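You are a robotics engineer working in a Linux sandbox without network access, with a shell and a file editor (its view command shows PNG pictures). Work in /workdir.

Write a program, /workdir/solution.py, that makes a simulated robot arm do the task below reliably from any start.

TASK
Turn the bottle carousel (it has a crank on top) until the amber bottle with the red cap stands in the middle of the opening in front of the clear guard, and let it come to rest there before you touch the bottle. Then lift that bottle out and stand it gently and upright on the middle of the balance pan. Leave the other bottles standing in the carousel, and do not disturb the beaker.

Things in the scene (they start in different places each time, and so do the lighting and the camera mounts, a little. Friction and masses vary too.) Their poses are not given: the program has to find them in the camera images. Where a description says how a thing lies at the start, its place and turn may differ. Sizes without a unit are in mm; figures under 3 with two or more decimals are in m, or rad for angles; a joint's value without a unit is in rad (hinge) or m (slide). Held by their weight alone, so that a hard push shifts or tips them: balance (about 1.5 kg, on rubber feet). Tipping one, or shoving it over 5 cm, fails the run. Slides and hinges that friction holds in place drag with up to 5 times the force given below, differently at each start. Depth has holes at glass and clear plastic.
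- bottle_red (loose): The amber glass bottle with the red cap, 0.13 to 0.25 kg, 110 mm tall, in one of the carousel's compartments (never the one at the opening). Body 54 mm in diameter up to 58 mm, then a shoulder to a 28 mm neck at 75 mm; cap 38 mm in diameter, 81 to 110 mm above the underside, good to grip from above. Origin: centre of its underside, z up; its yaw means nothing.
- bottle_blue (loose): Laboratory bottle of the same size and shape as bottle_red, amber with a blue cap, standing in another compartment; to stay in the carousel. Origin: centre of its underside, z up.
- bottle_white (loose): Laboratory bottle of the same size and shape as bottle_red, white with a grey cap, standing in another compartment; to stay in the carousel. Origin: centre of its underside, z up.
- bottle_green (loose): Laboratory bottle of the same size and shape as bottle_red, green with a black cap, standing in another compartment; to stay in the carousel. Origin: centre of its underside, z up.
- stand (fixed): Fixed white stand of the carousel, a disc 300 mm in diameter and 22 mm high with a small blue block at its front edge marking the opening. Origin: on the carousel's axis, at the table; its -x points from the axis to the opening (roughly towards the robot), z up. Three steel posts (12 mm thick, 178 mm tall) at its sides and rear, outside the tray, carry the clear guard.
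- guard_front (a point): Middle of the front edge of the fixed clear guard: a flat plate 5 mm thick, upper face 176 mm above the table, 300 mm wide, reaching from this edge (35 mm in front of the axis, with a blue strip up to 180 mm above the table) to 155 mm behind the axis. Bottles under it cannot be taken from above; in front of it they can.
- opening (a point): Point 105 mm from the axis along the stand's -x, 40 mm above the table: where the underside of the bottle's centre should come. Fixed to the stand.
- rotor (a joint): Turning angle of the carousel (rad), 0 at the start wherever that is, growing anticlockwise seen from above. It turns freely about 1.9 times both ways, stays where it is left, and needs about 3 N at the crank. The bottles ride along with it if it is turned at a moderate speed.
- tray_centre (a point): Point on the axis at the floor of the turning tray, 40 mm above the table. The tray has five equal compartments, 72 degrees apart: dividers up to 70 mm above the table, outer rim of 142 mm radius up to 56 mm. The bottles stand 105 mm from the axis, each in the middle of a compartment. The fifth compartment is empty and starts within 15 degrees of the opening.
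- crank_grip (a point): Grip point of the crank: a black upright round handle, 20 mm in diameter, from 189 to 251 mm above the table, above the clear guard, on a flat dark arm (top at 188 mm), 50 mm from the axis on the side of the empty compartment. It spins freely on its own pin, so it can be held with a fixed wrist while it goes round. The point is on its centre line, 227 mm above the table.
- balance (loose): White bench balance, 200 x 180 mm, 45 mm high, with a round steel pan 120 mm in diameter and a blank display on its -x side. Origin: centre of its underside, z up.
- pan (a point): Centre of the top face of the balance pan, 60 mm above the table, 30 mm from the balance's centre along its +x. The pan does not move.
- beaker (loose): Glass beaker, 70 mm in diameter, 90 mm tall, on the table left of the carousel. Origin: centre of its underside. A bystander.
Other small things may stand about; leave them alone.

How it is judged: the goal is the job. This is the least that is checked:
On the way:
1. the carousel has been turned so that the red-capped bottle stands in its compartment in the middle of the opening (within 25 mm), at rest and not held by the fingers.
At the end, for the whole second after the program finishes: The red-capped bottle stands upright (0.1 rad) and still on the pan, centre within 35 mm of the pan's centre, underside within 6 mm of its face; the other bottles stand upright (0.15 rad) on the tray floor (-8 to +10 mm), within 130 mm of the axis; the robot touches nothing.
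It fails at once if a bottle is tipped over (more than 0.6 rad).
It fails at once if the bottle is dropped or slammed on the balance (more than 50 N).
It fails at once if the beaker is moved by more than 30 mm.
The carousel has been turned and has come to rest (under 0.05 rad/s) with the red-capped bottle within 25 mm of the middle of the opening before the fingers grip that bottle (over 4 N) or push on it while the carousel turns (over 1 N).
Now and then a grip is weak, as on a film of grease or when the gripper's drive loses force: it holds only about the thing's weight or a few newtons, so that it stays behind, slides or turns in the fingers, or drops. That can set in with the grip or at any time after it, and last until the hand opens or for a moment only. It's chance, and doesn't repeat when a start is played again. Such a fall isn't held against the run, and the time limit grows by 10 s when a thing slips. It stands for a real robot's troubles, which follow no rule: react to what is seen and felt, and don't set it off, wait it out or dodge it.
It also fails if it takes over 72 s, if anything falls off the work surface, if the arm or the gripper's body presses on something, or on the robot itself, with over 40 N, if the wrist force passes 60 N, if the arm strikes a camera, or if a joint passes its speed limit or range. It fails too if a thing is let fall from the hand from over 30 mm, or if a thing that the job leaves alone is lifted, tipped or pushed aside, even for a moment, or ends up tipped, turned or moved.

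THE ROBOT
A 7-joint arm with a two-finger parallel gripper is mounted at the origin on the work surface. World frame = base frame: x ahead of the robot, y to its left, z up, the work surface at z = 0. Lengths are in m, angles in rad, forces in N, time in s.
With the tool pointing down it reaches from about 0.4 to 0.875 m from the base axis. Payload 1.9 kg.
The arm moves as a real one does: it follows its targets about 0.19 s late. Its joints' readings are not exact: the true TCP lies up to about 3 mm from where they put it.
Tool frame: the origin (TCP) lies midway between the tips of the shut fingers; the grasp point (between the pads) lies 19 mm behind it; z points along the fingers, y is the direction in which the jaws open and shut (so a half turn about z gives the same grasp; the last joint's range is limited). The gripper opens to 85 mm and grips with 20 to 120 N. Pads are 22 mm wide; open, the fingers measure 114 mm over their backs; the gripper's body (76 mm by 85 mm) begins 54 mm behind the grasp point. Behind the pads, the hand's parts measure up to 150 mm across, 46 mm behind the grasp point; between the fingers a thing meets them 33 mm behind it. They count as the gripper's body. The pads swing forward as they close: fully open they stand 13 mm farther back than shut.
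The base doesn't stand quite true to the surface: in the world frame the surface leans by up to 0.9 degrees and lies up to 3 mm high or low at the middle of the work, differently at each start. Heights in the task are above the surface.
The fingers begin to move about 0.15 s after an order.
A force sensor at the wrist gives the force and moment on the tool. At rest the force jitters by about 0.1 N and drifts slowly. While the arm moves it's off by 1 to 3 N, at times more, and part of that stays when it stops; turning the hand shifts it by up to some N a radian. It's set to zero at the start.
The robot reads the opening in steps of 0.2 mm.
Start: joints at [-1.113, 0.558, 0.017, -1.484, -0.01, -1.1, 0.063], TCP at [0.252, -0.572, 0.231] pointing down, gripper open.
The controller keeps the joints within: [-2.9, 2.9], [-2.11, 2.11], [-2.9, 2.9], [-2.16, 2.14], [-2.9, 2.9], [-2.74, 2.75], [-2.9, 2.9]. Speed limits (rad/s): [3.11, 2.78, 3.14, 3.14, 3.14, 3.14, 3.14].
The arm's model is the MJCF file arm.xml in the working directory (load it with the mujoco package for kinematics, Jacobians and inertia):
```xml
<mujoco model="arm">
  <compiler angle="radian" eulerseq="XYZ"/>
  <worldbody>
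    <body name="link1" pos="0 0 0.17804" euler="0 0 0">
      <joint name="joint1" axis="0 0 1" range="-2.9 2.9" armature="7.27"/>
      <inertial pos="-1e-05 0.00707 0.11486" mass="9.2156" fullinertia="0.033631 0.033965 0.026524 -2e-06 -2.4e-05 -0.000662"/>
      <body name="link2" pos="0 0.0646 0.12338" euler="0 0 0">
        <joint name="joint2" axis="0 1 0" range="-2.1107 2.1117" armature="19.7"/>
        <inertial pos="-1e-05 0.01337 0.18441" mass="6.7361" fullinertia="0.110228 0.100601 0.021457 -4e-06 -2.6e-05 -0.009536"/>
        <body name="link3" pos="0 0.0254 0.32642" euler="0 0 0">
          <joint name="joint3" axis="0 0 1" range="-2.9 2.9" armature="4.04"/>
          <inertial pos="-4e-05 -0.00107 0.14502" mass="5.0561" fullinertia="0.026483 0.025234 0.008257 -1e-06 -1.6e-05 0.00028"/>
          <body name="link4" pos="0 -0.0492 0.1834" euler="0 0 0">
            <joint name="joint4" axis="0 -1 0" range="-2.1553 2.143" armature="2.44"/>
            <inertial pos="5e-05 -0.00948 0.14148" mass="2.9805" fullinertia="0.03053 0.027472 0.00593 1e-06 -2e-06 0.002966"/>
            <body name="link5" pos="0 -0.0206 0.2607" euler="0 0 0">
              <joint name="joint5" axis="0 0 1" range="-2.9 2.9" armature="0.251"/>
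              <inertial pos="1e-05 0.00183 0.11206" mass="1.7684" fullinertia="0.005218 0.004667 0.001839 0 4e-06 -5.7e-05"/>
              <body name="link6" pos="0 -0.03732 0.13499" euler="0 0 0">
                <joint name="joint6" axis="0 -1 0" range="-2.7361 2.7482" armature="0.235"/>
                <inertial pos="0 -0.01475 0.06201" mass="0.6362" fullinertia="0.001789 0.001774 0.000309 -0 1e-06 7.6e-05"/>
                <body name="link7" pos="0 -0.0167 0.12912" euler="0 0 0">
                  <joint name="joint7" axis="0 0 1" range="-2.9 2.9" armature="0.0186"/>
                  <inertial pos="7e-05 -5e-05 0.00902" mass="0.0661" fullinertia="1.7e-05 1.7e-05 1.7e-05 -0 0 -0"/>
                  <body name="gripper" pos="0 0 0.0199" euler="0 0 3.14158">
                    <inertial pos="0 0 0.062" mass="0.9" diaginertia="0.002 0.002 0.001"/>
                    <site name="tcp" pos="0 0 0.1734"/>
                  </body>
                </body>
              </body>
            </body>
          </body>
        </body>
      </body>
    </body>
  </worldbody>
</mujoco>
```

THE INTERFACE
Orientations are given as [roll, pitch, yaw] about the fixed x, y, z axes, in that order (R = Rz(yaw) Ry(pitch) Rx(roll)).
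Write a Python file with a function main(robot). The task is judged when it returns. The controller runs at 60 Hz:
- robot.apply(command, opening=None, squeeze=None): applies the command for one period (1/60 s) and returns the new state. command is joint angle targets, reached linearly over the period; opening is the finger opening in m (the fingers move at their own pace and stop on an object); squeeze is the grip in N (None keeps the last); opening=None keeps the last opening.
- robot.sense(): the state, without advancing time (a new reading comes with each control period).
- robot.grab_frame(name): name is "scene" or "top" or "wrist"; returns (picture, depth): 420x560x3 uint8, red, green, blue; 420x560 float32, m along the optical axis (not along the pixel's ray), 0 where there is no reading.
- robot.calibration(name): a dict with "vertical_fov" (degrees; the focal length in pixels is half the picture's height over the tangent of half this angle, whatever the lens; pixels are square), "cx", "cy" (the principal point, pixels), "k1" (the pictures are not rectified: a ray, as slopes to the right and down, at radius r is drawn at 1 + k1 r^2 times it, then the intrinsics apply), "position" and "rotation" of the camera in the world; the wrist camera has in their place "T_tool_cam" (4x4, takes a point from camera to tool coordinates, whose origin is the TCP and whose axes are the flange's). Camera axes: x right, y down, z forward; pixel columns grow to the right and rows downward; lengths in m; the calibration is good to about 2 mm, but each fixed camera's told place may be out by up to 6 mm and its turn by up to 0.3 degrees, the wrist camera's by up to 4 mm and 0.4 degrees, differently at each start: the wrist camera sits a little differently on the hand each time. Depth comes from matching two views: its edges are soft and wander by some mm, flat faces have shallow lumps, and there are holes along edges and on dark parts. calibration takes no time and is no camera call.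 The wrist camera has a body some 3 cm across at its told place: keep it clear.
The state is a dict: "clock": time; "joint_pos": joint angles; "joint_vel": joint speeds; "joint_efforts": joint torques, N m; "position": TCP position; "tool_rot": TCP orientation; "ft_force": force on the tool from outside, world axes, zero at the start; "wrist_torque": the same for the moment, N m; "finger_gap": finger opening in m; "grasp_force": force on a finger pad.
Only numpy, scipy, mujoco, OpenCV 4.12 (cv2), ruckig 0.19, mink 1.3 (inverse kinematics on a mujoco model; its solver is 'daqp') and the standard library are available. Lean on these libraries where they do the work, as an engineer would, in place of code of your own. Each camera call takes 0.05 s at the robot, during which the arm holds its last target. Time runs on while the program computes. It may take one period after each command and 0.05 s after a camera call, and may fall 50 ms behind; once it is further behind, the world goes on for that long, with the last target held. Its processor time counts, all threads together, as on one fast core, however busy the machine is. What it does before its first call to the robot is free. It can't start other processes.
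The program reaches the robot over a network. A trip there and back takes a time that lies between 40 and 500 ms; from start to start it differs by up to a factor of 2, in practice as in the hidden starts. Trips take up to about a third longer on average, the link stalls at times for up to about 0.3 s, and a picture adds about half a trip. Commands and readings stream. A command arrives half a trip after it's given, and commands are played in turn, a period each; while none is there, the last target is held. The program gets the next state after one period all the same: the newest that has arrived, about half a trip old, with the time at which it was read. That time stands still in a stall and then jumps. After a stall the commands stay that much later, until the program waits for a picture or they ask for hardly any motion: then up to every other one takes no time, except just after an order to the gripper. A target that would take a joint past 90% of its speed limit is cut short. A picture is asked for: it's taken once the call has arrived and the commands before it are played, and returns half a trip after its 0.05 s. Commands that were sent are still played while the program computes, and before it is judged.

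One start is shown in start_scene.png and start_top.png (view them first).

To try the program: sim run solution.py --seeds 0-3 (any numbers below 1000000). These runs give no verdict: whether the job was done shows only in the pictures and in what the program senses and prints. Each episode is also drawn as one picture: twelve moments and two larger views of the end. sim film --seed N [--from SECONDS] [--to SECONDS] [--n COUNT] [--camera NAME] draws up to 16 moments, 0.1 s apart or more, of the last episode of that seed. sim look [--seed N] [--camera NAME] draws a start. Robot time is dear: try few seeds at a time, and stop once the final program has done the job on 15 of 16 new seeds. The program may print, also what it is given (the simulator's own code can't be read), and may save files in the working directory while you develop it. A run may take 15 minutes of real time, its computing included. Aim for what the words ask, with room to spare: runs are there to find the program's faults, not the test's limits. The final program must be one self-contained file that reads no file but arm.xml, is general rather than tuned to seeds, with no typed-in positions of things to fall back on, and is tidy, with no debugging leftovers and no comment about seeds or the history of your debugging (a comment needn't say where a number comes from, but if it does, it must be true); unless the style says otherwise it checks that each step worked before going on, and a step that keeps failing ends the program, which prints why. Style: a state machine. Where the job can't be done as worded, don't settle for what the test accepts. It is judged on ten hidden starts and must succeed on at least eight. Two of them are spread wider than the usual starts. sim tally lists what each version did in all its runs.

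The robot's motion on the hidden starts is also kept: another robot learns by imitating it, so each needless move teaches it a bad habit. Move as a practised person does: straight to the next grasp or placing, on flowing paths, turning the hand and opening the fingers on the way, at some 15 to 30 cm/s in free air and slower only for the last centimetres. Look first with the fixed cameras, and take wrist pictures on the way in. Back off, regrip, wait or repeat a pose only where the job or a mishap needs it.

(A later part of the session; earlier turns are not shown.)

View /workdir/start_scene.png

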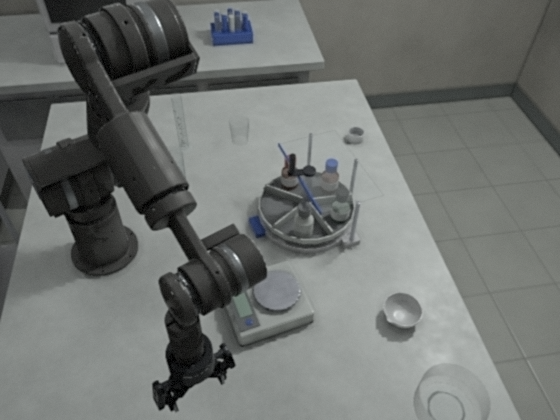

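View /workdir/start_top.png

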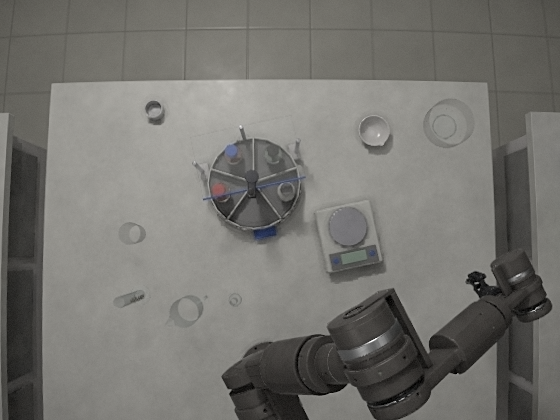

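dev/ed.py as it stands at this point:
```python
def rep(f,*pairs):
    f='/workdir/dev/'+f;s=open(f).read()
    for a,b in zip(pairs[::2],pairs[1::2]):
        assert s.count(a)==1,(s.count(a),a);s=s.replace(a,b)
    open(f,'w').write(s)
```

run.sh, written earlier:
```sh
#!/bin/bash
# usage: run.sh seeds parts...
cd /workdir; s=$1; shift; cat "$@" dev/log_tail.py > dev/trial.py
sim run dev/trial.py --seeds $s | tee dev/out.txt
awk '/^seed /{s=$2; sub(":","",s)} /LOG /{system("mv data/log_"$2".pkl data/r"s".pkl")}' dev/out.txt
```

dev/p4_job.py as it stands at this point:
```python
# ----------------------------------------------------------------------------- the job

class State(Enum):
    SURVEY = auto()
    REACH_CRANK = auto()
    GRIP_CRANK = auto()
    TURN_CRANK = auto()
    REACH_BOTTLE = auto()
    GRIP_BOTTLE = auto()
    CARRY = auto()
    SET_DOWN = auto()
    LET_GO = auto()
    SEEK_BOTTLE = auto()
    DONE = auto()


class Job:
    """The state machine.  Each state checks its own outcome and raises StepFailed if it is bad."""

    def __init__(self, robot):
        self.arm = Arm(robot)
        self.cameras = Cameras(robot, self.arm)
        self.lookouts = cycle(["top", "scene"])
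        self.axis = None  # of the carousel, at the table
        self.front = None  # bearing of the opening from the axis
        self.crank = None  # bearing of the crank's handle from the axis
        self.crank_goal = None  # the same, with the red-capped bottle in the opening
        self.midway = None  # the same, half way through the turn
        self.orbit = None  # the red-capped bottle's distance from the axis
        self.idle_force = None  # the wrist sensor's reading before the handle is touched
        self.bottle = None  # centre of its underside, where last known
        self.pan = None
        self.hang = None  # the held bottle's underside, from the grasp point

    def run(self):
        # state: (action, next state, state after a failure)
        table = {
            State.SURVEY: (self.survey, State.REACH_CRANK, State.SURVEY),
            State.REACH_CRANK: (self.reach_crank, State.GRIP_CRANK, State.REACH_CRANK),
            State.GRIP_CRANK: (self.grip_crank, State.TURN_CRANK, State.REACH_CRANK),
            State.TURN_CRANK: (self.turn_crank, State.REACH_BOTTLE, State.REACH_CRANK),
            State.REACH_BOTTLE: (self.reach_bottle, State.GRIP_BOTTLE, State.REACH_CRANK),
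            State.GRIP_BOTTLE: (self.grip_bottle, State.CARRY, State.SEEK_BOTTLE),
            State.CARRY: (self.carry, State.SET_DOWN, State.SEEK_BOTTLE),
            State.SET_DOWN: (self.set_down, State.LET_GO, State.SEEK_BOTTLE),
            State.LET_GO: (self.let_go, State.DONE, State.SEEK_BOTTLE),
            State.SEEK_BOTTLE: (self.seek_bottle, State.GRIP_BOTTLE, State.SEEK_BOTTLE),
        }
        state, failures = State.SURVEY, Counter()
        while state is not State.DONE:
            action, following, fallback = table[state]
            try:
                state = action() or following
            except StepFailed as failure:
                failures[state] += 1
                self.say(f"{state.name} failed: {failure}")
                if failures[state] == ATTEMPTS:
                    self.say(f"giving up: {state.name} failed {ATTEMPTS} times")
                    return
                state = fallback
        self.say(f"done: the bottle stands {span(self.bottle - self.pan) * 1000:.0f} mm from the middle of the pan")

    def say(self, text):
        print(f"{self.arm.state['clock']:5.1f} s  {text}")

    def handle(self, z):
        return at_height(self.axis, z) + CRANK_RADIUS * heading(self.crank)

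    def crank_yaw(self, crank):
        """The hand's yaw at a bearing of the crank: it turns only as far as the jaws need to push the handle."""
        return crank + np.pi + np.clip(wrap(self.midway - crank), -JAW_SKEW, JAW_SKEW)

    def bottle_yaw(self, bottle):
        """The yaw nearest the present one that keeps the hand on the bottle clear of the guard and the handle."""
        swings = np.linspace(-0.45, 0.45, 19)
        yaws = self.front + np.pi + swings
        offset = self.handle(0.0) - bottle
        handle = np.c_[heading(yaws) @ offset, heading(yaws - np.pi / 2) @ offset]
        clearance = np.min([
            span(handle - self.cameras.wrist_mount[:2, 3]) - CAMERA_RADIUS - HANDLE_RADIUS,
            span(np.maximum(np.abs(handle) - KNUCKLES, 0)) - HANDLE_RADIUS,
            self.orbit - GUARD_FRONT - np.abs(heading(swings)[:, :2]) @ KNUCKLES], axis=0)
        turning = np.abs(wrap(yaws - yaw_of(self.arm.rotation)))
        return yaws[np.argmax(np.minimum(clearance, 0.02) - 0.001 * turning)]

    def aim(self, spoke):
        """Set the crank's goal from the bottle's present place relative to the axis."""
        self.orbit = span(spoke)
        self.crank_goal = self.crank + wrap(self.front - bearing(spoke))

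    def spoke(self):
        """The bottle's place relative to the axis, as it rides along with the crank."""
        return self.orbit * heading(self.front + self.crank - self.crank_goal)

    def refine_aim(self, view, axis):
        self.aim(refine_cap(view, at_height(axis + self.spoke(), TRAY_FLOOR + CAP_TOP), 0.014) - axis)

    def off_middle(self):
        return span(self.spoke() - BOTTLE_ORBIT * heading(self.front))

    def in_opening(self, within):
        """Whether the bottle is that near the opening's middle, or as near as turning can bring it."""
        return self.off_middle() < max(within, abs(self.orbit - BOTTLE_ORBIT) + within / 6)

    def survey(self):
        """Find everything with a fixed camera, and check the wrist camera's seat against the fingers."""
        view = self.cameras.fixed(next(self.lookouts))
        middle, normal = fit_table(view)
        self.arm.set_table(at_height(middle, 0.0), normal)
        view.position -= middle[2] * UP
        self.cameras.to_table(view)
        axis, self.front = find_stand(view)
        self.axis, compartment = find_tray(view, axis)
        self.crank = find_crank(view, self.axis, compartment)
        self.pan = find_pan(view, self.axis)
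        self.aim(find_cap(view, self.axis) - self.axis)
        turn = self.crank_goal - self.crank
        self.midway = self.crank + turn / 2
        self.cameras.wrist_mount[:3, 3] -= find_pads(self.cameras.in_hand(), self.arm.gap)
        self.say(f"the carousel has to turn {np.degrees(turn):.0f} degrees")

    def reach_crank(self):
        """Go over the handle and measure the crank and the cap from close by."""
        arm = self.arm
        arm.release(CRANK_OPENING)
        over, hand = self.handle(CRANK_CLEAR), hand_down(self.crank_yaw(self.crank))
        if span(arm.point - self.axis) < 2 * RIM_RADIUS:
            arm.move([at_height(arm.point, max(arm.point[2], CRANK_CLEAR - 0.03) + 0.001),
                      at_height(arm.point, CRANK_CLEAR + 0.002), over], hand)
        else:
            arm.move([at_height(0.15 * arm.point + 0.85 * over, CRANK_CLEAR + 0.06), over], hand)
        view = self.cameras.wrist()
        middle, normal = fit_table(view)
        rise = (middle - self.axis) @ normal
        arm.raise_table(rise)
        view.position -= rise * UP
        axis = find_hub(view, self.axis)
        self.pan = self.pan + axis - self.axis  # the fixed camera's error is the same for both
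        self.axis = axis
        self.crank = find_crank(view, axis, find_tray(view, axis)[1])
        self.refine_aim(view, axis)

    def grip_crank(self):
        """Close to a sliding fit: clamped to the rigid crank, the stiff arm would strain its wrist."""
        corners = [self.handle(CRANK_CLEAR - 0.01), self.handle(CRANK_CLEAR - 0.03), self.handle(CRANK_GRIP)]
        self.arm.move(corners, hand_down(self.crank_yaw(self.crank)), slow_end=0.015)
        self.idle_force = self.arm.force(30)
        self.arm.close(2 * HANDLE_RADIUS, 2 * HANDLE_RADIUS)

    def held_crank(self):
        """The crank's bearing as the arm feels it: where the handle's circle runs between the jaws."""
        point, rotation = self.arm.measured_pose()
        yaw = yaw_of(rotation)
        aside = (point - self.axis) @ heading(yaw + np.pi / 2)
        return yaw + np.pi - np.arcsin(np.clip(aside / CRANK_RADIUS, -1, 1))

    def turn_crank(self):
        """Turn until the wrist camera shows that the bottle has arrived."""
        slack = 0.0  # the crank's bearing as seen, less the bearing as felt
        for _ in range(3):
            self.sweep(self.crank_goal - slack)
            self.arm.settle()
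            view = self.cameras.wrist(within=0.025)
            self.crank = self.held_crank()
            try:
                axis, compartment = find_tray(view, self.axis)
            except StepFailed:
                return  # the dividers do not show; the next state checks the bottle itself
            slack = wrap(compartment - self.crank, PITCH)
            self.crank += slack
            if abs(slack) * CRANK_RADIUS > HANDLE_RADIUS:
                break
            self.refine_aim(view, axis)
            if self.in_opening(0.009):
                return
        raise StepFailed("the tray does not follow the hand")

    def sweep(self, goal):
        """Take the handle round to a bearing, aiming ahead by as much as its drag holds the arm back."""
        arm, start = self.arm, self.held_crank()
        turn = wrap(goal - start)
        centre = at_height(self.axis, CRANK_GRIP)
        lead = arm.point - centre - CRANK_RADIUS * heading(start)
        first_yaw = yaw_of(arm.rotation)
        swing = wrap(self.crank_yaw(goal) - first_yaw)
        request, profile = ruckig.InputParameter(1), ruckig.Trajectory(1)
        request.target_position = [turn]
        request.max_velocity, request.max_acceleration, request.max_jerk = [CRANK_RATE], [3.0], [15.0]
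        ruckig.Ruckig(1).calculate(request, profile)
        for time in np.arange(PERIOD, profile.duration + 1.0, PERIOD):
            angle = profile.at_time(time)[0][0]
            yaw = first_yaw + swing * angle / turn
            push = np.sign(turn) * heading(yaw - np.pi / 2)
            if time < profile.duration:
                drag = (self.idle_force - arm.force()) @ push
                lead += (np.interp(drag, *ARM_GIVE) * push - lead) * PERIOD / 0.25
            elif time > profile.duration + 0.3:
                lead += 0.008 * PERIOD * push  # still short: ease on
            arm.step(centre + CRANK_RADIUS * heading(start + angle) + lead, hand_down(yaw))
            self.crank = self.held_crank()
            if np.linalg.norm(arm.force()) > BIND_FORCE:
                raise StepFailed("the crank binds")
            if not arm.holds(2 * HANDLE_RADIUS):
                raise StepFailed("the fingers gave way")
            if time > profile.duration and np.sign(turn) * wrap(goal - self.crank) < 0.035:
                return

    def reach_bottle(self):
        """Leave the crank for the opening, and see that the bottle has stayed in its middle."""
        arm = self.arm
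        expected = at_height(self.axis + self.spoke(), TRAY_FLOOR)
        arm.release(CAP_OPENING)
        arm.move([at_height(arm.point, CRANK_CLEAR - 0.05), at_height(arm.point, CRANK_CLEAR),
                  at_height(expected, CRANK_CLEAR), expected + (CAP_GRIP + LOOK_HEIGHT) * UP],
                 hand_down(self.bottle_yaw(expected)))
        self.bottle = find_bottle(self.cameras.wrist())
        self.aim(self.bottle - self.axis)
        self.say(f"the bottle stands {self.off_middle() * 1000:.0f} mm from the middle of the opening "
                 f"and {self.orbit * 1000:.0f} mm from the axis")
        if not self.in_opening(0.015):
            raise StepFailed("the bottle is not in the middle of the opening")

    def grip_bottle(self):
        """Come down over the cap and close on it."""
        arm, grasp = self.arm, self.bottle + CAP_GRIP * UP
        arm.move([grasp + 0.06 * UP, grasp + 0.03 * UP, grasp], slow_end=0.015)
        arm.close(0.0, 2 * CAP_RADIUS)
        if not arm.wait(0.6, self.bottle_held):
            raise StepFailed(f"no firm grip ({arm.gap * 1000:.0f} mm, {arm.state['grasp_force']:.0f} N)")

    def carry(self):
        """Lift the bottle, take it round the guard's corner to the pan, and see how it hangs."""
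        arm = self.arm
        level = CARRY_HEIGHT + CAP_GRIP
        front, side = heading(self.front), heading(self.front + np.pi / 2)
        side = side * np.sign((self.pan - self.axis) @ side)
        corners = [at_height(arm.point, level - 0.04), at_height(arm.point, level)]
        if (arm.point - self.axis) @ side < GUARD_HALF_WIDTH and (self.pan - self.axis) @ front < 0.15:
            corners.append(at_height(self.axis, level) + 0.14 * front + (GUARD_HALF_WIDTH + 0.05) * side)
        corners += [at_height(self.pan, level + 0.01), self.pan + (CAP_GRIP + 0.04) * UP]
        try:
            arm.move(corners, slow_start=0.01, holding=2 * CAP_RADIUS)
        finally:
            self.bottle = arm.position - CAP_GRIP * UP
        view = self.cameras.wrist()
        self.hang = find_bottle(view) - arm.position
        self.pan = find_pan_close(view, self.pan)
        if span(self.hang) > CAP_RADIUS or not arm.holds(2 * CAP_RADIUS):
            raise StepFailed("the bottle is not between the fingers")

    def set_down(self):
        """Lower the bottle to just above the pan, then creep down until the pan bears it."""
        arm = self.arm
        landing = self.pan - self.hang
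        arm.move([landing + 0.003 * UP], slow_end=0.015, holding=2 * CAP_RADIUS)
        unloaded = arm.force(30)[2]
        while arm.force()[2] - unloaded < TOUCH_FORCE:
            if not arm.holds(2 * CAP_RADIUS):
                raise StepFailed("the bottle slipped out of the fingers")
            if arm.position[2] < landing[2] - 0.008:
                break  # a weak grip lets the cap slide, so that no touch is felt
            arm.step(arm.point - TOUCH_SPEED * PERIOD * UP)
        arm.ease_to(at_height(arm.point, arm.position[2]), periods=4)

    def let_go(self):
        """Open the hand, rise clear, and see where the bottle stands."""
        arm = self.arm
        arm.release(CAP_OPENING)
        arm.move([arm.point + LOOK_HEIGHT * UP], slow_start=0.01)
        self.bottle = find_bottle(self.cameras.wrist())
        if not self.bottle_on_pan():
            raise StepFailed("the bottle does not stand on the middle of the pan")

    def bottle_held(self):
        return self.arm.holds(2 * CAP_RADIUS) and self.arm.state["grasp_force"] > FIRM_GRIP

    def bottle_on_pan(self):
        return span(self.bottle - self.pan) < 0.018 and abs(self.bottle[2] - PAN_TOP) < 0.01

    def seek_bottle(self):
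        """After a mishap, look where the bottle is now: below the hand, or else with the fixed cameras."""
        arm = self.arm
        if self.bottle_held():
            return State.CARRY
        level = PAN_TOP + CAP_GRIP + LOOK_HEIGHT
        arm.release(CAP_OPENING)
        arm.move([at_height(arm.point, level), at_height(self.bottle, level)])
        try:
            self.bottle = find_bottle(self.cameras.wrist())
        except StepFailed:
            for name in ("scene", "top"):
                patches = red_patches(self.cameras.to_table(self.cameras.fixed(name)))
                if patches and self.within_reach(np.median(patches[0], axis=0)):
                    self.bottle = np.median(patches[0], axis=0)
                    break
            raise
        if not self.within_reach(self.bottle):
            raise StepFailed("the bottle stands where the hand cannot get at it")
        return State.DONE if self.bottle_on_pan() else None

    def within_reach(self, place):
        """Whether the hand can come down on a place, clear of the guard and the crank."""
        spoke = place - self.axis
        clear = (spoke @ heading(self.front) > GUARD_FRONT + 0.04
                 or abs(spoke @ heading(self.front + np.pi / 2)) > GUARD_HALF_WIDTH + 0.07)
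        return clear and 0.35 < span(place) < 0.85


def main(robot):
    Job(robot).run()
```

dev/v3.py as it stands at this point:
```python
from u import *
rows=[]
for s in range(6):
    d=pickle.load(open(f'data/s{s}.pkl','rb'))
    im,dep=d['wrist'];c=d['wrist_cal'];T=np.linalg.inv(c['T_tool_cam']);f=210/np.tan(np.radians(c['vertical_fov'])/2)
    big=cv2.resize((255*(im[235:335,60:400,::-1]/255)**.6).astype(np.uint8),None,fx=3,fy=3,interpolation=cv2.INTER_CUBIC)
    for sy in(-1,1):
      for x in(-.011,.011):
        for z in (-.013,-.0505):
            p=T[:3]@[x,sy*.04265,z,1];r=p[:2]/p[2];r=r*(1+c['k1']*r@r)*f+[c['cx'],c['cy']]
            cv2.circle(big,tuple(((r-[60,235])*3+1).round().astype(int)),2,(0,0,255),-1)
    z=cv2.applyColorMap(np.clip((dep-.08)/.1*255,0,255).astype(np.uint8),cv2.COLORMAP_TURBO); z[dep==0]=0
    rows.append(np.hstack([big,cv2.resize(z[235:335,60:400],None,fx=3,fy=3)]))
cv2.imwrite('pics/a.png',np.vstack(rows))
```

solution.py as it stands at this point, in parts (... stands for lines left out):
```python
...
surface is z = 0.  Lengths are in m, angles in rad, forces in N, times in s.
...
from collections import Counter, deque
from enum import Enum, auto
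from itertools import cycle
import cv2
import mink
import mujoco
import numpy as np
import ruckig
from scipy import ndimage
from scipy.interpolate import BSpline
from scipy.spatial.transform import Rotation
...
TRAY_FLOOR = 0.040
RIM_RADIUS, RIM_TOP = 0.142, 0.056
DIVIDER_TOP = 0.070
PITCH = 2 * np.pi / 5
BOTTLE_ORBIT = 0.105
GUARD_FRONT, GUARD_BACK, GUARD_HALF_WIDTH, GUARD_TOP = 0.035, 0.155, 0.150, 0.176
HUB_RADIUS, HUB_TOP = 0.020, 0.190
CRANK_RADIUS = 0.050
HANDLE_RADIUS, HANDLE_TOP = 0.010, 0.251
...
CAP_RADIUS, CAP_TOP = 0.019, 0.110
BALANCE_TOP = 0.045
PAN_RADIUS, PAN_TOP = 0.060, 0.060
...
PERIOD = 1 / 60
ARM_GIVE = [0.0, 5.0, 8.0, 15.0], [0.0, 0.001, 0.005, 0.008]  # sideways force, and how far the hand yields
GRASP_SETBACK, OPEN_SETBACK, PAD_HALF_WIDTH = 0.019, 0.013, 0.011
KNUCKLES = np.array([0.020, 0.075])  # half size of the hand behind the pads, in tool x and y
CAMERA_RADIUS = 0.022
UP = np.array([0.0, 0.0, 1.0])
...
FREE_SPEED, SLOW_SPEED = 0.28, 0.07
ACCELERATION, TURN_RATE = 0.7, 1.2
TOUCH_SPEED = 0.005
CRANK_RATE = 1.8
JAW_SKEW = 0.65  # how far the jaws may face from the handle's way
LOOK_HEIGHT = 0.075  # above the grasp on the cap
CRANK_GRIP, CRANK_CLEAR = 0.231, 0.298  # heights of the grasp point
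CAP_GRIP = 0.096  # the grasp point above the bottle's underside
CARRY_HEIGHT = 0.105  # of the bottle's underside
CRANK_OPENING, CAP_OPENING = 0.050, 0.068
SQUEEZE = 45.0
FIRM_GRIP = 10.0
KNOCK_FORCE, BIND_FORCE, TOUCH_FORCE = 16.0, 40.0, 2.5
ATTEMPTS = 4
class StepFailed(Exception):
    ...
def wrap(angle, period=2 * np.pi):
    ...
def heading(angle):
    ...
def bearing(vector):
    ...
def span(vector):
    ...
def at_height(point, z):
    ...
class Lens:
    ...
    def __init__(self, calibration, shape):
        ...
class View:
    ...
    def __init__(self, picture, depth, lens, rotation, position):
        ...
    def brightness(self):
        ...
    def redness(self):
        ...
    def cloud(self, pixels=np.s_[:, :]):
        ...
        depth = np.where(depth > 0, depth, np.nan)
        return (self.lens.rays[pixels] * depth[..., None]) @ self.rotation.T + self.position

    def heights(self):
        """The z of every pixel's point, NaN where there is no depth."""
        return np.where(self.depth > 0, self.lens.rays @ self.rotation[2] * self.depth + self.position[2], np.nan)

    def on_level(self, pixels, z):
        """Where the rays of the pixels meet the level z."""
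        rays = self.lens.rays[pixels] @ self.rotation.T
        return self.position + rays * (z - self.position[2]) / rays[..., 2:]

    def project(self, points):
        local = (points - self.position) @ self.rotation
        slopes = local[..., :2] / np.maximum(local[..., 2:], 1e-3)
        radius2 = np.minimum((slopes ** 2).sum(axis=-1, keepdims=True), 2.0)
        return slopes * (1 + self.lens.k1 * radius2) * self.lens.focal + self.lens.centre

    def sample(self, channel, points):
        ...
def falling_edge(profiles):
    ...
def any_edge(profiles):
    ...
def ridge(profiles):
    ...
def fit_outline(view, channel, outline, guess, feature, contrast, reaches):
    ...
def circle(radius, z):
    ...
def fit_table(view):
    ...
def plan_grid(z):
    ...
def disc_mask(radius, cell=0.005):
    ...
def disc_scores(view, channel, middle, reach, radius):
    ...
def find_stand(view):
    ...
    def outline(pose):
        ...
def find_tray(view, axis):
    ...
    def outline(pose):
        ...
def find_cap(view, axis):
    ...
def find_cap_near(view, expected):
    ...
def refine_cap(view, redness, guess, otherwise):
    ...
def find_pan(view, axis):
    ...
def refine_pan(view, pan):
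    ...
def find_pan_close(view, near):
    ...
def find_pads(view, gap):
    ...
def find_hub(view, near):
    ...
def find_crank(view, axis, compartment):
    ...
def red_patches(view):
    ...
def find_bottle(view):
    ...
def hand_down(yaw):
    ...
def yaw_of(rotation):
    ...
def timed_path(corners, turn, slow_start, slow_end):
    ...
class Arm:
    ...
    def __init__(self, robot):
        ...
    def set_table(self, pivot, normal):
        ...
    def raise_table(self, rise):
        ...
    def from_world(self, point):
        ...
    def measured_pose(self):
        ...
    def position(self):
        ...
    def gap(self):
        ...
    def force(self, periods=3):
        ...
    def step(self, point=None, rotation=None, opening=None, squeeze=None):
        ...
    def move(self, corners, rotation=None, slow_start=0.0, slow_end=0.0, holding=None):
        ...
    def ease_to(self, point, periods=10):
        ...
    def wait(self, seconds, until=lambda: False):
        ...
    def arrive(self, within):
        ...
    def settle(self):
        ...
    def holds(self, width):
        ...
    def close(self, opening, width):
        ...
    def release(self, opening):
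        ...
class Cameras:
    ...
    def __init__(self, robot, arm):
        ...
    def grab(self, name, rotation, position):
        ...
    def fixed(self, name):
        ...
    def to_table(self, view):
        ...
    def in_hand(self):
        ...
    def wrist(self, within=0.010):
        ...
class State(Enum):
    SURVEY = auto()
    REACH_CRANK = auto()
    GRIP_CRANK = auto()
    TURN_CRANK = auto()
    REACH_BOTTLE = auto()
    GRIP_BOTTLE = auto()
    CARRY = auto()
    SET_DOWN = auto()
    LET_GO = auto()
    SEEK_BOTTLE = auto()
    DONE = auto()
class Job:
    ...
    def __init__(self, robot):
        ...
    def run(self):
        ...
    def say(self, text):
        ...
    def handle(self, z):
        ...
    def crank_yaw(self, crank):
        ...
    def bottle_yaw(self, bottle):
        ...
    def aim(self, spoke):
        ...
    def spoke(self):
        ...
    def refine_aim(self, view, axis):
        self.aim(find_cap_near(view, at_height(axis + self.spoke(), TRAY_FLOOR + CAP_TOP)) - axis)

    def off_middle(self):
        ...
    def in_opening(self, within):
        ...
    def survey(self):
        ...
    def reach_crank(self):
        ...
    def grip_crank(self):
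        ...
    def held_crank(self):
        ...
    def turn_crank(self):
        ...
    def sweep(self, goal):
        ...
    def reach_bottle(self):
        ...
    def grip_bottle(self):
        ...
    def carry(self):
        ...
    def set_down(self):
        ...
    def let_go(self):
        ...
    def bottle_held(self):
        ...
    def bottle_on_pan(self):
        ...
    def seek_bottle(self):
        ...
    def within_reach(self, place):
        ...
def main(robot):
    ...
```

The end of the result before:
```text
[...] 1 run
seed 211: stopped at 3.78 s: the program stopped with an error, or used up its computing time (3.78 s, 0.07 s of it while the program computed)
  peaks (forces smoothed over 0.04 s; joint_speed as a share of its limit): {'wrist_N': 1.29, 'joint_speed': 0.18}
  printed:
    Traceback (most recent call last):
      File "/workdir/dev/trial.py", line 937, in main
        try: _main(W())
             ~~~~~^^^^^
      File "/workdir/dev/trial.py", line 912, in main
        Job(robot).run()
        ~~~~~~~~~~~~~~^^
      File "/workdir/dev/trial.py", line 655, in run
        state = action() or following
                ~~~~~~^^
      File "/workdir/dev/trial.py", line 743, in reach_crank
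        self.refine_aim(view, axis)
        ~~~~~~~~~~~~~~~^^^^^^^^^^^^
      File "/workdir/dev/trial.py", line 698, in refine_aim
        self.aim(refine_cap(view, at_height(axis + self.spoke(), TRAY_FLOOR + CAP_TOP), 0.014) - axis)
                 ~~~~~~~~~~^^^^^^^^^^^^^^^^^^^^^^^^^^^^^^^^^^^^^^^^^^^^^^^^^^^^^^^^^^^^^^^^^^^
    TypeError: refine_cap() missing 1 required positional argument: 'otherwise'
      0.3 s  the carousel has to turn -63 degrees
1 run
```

```bash
cd /workdir/dev; python3 - <<'E'
from ed import rep
rep('p4_job.py','refine_cap(view, at_height(axis + self.spoke(), TRAY_FLOOR + CAP_TOP), 0.014)','find_cap_near(view, at_height(axis + self.spoke(), TRAY_FLOOR + CAP_TOP))')
E
cd ..; for s in 203 211; do dev/run.sh $s dev/p[1234]_*.py dev/spy.py | grep -v -e LOG -e drawn -e orbit; done
```

```text
seed 203: ran (17.89 s, 0.07 s of it while the program computed)
  peaks (forces smoothed over 0.04 s; joint_speed as a share of its limit): {'wrist_N': 14.74, 'joint_speed': 0.23}
  printed:
      0.3 s  the carousel has to turn -55 degrees
      5.7 s  sweep
      7.2 s    felt-goal 1.8 r 0.0500 F [-2.2 -3.2 -3.7]
      7.4 s    seen-goal 2.7 felt -0.0
      9.6 s  the bottle stands 20 mm from the middle of the opening and 85 mm from the axis
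     16.6 s  done: the bottle stands 1 mm from the middle of the pan
1 run
seed 211: ran (17.23 s, 0.06 s of it while the program computed)
  peaks (forces smoothed over 0.04 s; joint_speed as a share of its limit): {'wrist_N': 22.82, 'joint_speed': 0.18}
  printed:
      0.3 s  the carousel has to turn -63 degrees
      5.1 s  sweep
      6.7 s    felt-goal 0.9 r 0.0530 F [-5.  -9.3 13.3]
      6.9 s    seen-goal 2.3 felt -0.6
      9.1 s  the bottle stands 3 mm from the middle of the opening and 104 mm from the axis
     15.9 s  done: the bottle stands 2 mm from the middle of the pan
1 run
```

```bash
cd /workdir; cat dev/p[1234]_*.py > solution.py; python3 - <<'E'
import re,collections
s=open('solution.py').read();c=collections.Counter(re.findall(r'\w+',s))
print('unused:',[n for n in re.findall(r'def (\w+)',s)+re.findall(r'\b[A-Z][A-Z_]{3,}\b',s) if c[n]==1],'longest',max(map(len,s.splitlines())),'seed' in s)
E
sim run solution.py --seeds 300-307 | grep -v drawn; sim run solution.py --seeds 308-315 | grep -v drawn
python3 - <<'E'
import glob,cv2,numpy as np
T=[cv2.putText(cv2.resize(cv2.imread(glob.glob(f'pics/film_*_{s}.png')[0])[675:],None,fx=.55,fy=.55,interpolation=cv2.INTER_AREA),str(s),(5,40),0,.7,(0,255,255),2) for s in range(300,316)];T+=[T[0]*0]*2
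cv2.imwrite('pics/a.png',np.vstack([np.hstack(T[i:i+3]) for i in range(0,18,3)]))
E
sim tally | tail -30
```

View /workdir/pics/a.png

```text
unused: ['on_level', 'main', 'MORPH_ELLIPSE', 'BORDER_CONSTANT', 'MORPH_CLOSE'] longest 116 False
seed 300: ran (17.74 s, 0.07 s of it while the program computed)
  peaks (forces smoothed over 0.04 s; joint_speed as a share of its limit): {'wrist_N': 22.16, 'joint_speed': 0.54}
  printed:
      0.3 s  the carousel has to turn -150 degrees
     10.0 s  the bottle stands 3 mm from the middle of the opening and 105 mm from the axis
     16.4 s  done: the bottle stands 2 mm from the middle of the pan
seed 301: ran (17.44 s, 0.07 s of it while the program computed)
  peaks (forces smoothed over 0.04 s; joint_speed as a share of its limit): {'wrist_N': 30.71, 'joint_speed': 0.55}
  printed:
      0.3 s  the carousel has to turn -131 degrees
      9.8 s  the bottle stands 3 mm from the middle of the opening and 104 mm from the axis
     16.1 s  done: the bottle stands 2 mm from the middle of the pan
seed 302: ran (17.66 s, 0.07 s of it while the program computed)
  peaks (forces smoothed over 0.04 s; joint_speed as a share of its limit): {'wrist_N': 23.38, 'joint_speed': 0.27}
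  printed:
      0.3 s  the carousel has to turn 66 degrees
      9.4 s  the bottle stands 3 mm from the middle of the opening and 104 mm from the axis
     16.3 s  done: the bottle stands 2 mm from the middle of the pan
seed 303: ran (18.17 s, 0.07 s of it while the program computed)
  peaks (forces smoothed over 0.04 s; joint_speed as a share of its limit): {'wrist_N': 16.95, 'joint_speed': 0.57}
  printed:
      0.4 s  the carousel has to turn 134 degrees
     10.0 s  the bottle stands 4 mm from the middle of the opening and 104 mm from the axis
     16.8 s  done: the bottle stands 2 mm from the middle of the pan
seed 304: ran (18.13 s, 0.06 s of it while the program computed)
  peaks (forces smoothed over 0.04 s; joint_speed as a share of its limit): {'wrist_N': 24.66, 'joint_speed': 0.57}
  printed:
      0.3 s  the carousel has to turn 158 degrees
     10.5 s  the bottle stands 5 mm from the middle of the opening and 105 mm from the axis
     16.8 s  done: the bottle stands 4 mm from the middle of the pan
seed 305: ran (17.07 s, 0.06 s of it while the program computed)
  peaks (forces smoothed over 0.04 s; joint_speed as a share of its limit): {'wrist_N': 13.99, 'joint_speed': 0.19}
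  printed:
      0.3 s  the carousel has to turn 73 degrees
      8.8 s  the bottle stands 2 mm from the middle of the opening and 104 mm from the axis
     15.7 s  done: the bottle stands 3 mm from the middle of the pan
seed 306: ran (18.21 s, 0.07 s of it while the program computed)
  peaks (forces smoothed over 0.04 s; joint_speed as a share of its limit): {'wrist_N': 33.1, 'joint_speed': 0.57}
  printed:
      0.3 s  the carousel has to turn -130 degrees
      9.8 s  the bottle stands 3 mm from the middle of the opening and 103 mm from the axis
     16.9 s  done: the bottle stands 2 mm from the middle of the pan
seed 307: ran (19.1 s, 0.07 s of it while the program computed)
  peaks (forces smoothed over 0.04 s; joint_speed as a share of its limit): {'wrist_N': 25.81, 'joint_speed': 0.56}
  printed:
      0.3 s  the carousel has to turn -153 degrees
     10.2 s  the bottle stands 4 mm from the middle of the opening and 104 mm from the axis
     17.8 s  done: the bottle stands 3 mm from the middle of the pan
8 run
seed 308: ran (18.13 s, 0.07 s of it while the program computed)
  peaks (forces smoothed over 0.04 s; joint_speed as a share of its limit): {'wrist_N': 20.18, 'joint_speed': 0.56}
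  printed:
      0.3 s  the carousel has to turn 136 degrees
     10.5 s  the bottle stands 4 mm from the middle of the opening and 104 mm from the axis
     16.8 s  done: the bottle stands 2 mm from the middle of the pan
seed 309: ran (19.01 s, 0.07 s of it while the program computed)
  peaks (forces smoothed over 0.04 s; joint_speed as a share of its limit): {'wrist_N': 20.62, 'joint_speed': 0.25}
  printed:
      0.4 s  the carousel has to turn 76 degrees
     10.1 s  the bottle stands 3 mm from the middle of the opening and 105 mm from the axis
     17.7 s  done: the bottle stands 2 mm from the middle of the pan
seed 310: ran (18.3 s, 0.07 s of it while the program computed)
  peaks (forces smoothed over 0.04 s; joint_speed as a share of its limit): {'wrist_N': 23.5, 'joint_speed': 0.23}
  printed:
      0.3 s  the carousel has to turn 64 degrees
      9.8 s  the bottle stands 2 mm from the middle of the opening and 105 mm from the axis
     17.0 s  done: the bottle stands 2 mm from the middle of the pan
seed 311: ran (18.04 s, 0.07 s of it while the program computed)
  peaks (forces smoothed over 0.04 s; joint_speed as a share of its limit): {'wrist_N': 19.26, 'joint_speed': 0.56}
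  printed:
      0.4 s  the carousel has to turn -132 degrees
     10.0 s  the bottle stands 2 mm from the middle of the opening and 103 mm from the axis
     16.7 s  done: the bottle stands 1 mm from the middle of the pan
seed 312: ran (19.81 s, 0.07 s of it while the program computed)
  peaks (forces smoothed over 0.04 s; joint_speed as a share of its limit): {'wrist_N': 18.79, 'joint_speed': 0.61}
  printed:
      0.4 s  the carousel has to turn 142 degrees
     10.6 s  the bottle stands 3 mm from the middle of the opening and 103 mm from the axis
     18.5 s  done: the bottle stands 3 mm from the middle of the pan
seed 313: ran (18.38 s, 0.06 s of it while the program computed)
  peaks (forces smoothed over 0.04 s; joint_speed as a share of its limit): {'wrist_N': 18.65, 'joint_speed': 0.54}
  printed:
      0.3 s  the carousel has to turn -149 degrees
     10.3 s  the bottle stands 2 mm from the middle of the opening and 104 mm from the axis
     17.1 s  done: the bottle stands 2 mm from the middle of the pan
seed 314: ran (17.09 s, 0.07 s of it while the program computed)
  peaks (forces smoothed over 0.04 s; joint_speed as a share of its limit): {'wrist_N': 19.4, 'joint_speed': 0.22}
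  printed:
      0.3 s  the carousel has to turn 78 degrees
      8.6 s  the bottle stands 2 mm from the middle of the opening and 104 mm from the axis
     15.8 s  done: the bottle stands 2 mm from the middle of the pan
seed 315: ran (22.82 s, 0.07 s of it while the program computed)
  peaks (forces smoothed over 0.04 s; joint_speed as a share of its limit): {'wrist_N': 24.19, 'joint_speed': 0.52}
  printed:
      0.3 s  the carousel has to turn -152 degrees
     10.9 s  the bottle stands 1 mm from the middle of the opening and 104 mm from the axis
     13.2 s  CARRY failed: the load slipped out of the fingers
     21.5 s  done: the bottle stands 1 mm from the middle of the pan
8 run
versions 1-4: 15 runs
version 5, dev/trial.py: 3 runs, on seeds 0-2; peak wrist force 35 N, highest fall 0 mm, largest shift of a thing to be left alone 0 mm
version 6, dev/trial.py: 8 runs, on seeds 3-10; peak wrist force 26 N, highest fall 0 mm, largest shift of a thing to be left alone 0 mm
version 7, dev/trial.py: 1 runs, on seeds 6; peak wrist force 20 N, highest fall 6 mm, largest shift of a thing to be left alone 0 mm
version 8, dev/trial.py: 1 runs, on seeds 4; peak wrist force 20 N, highest fall 79 mm, largest shift of a thing to be left alone 0 mm
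version 9, solution.py: 8 runs, on seeds 100-107; peak wrist force 26 N, highest fall 0 mm, largest shift of a thing to be left alone 0 mm
version 10, dev/trial.py: 3 runs, on seeds 101,104,106; peak wrist force 24 N, highest fall 0 mm, largest shift of a thing to be left alone 0 mm
version 11, dev/trial.py: 7 runs, on seeds 1-2,104,106,203,211-212; peak wrist force 35 N, highest fall 0 mm, largest shift of a thing to be left alone 0 mm
version 12, solution.py: 16 runs, on seeds 200-215; peak wrist force 28 N, highest fall 0 mm, largest shift of a thing to be left alone 0 mm
version 13, dev/trial.py: 4 runs, on seeds 1,203,211-212; peak wrist force 34 N, highest fall 0 mm, largest shift of a thing to be left alone 0 mm
version 14, dev/trial.py: 2 runs, on seeds 203,211; peak wrist force 1 N, highest fall 0 mm, largest shift of a thing to be left alone 0 mm
version 15, dev/trial.py: 2 runs, on seeds 203,211; peak wrist force 23 N, highest fall 0 mm, largest shift of a thing to be left alone 0 mm
version 16, solution.py as it stands: 16 runs, on seeds 300-315; peak wrist force 33 N, highest fall 0 mm, largest shift of a thing to be left alone 0 mm
```

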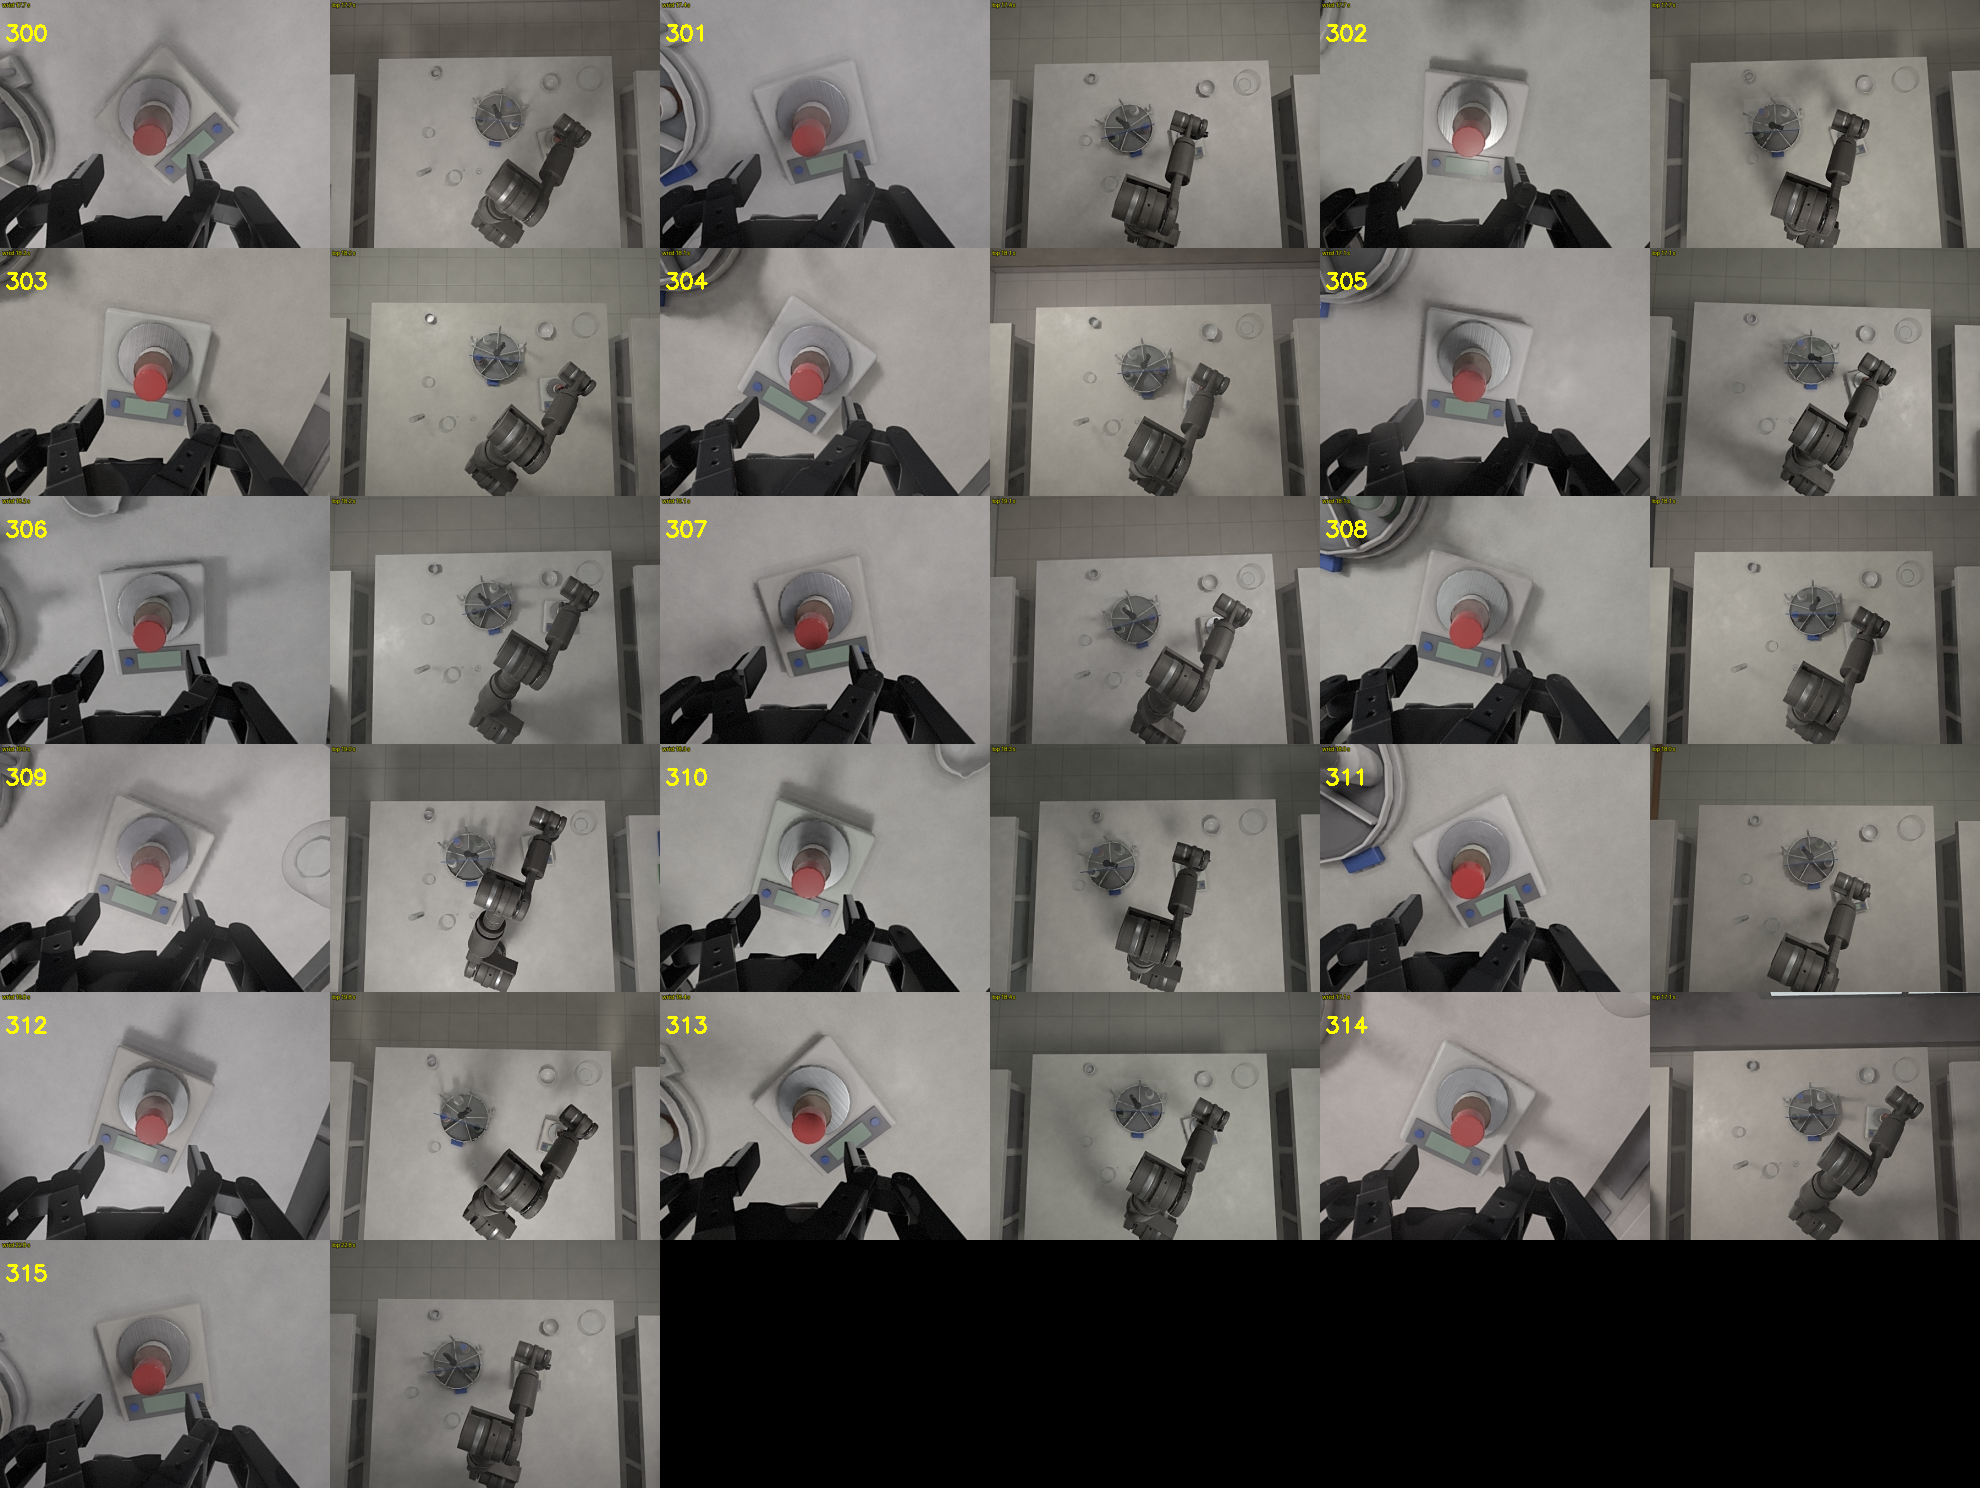

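```bash
cd /workdir; cp solution.py dev/before.py; python3 - <<'E'
s=open('solution.py').read();open('solution.py','w').write(s[:s.index('    def on_level')]+s[s.index('    def project'):])
E
diff dev/before.py solution.py; sim run solution.py --seeds 316; sim tally | tail -1
```

```text
129,133d128
<     def on_level(self, pixels, z):
<         """Where the rays of the pixels meet the level z."""
<         rays = self.lens.rays[pixels] @ self.rotation.T
<         return self.position + rays * (z - self.position[2]) / rays[..., 2:]
< 
seed 316: ran (17.89 s, 0.06 s of it while the program computed)
  peaks (forces smoothed over 0.04 s; joint_speed as a share of its limit): {'wrist_N': 25.54, 'joint_speed': 0.59}
  printed:
      0.3 s  the carousel has to turn 133 degrees
      9.8 s  the bottle stands 3 mm from the middle of the opening and 105 mm from the axis
     16.6 s  done: the bottle stands 2 mm from the middle of the pan
seed 316 drawn, picture: /workdir/pics/film_87_316.png
1 run
version 17, solution.py as it stands: 1 runs, on seeds 316; peak wrist force 26 N, highest fall 0 mm, largest shift of a thing to be left alone 0 mm
```

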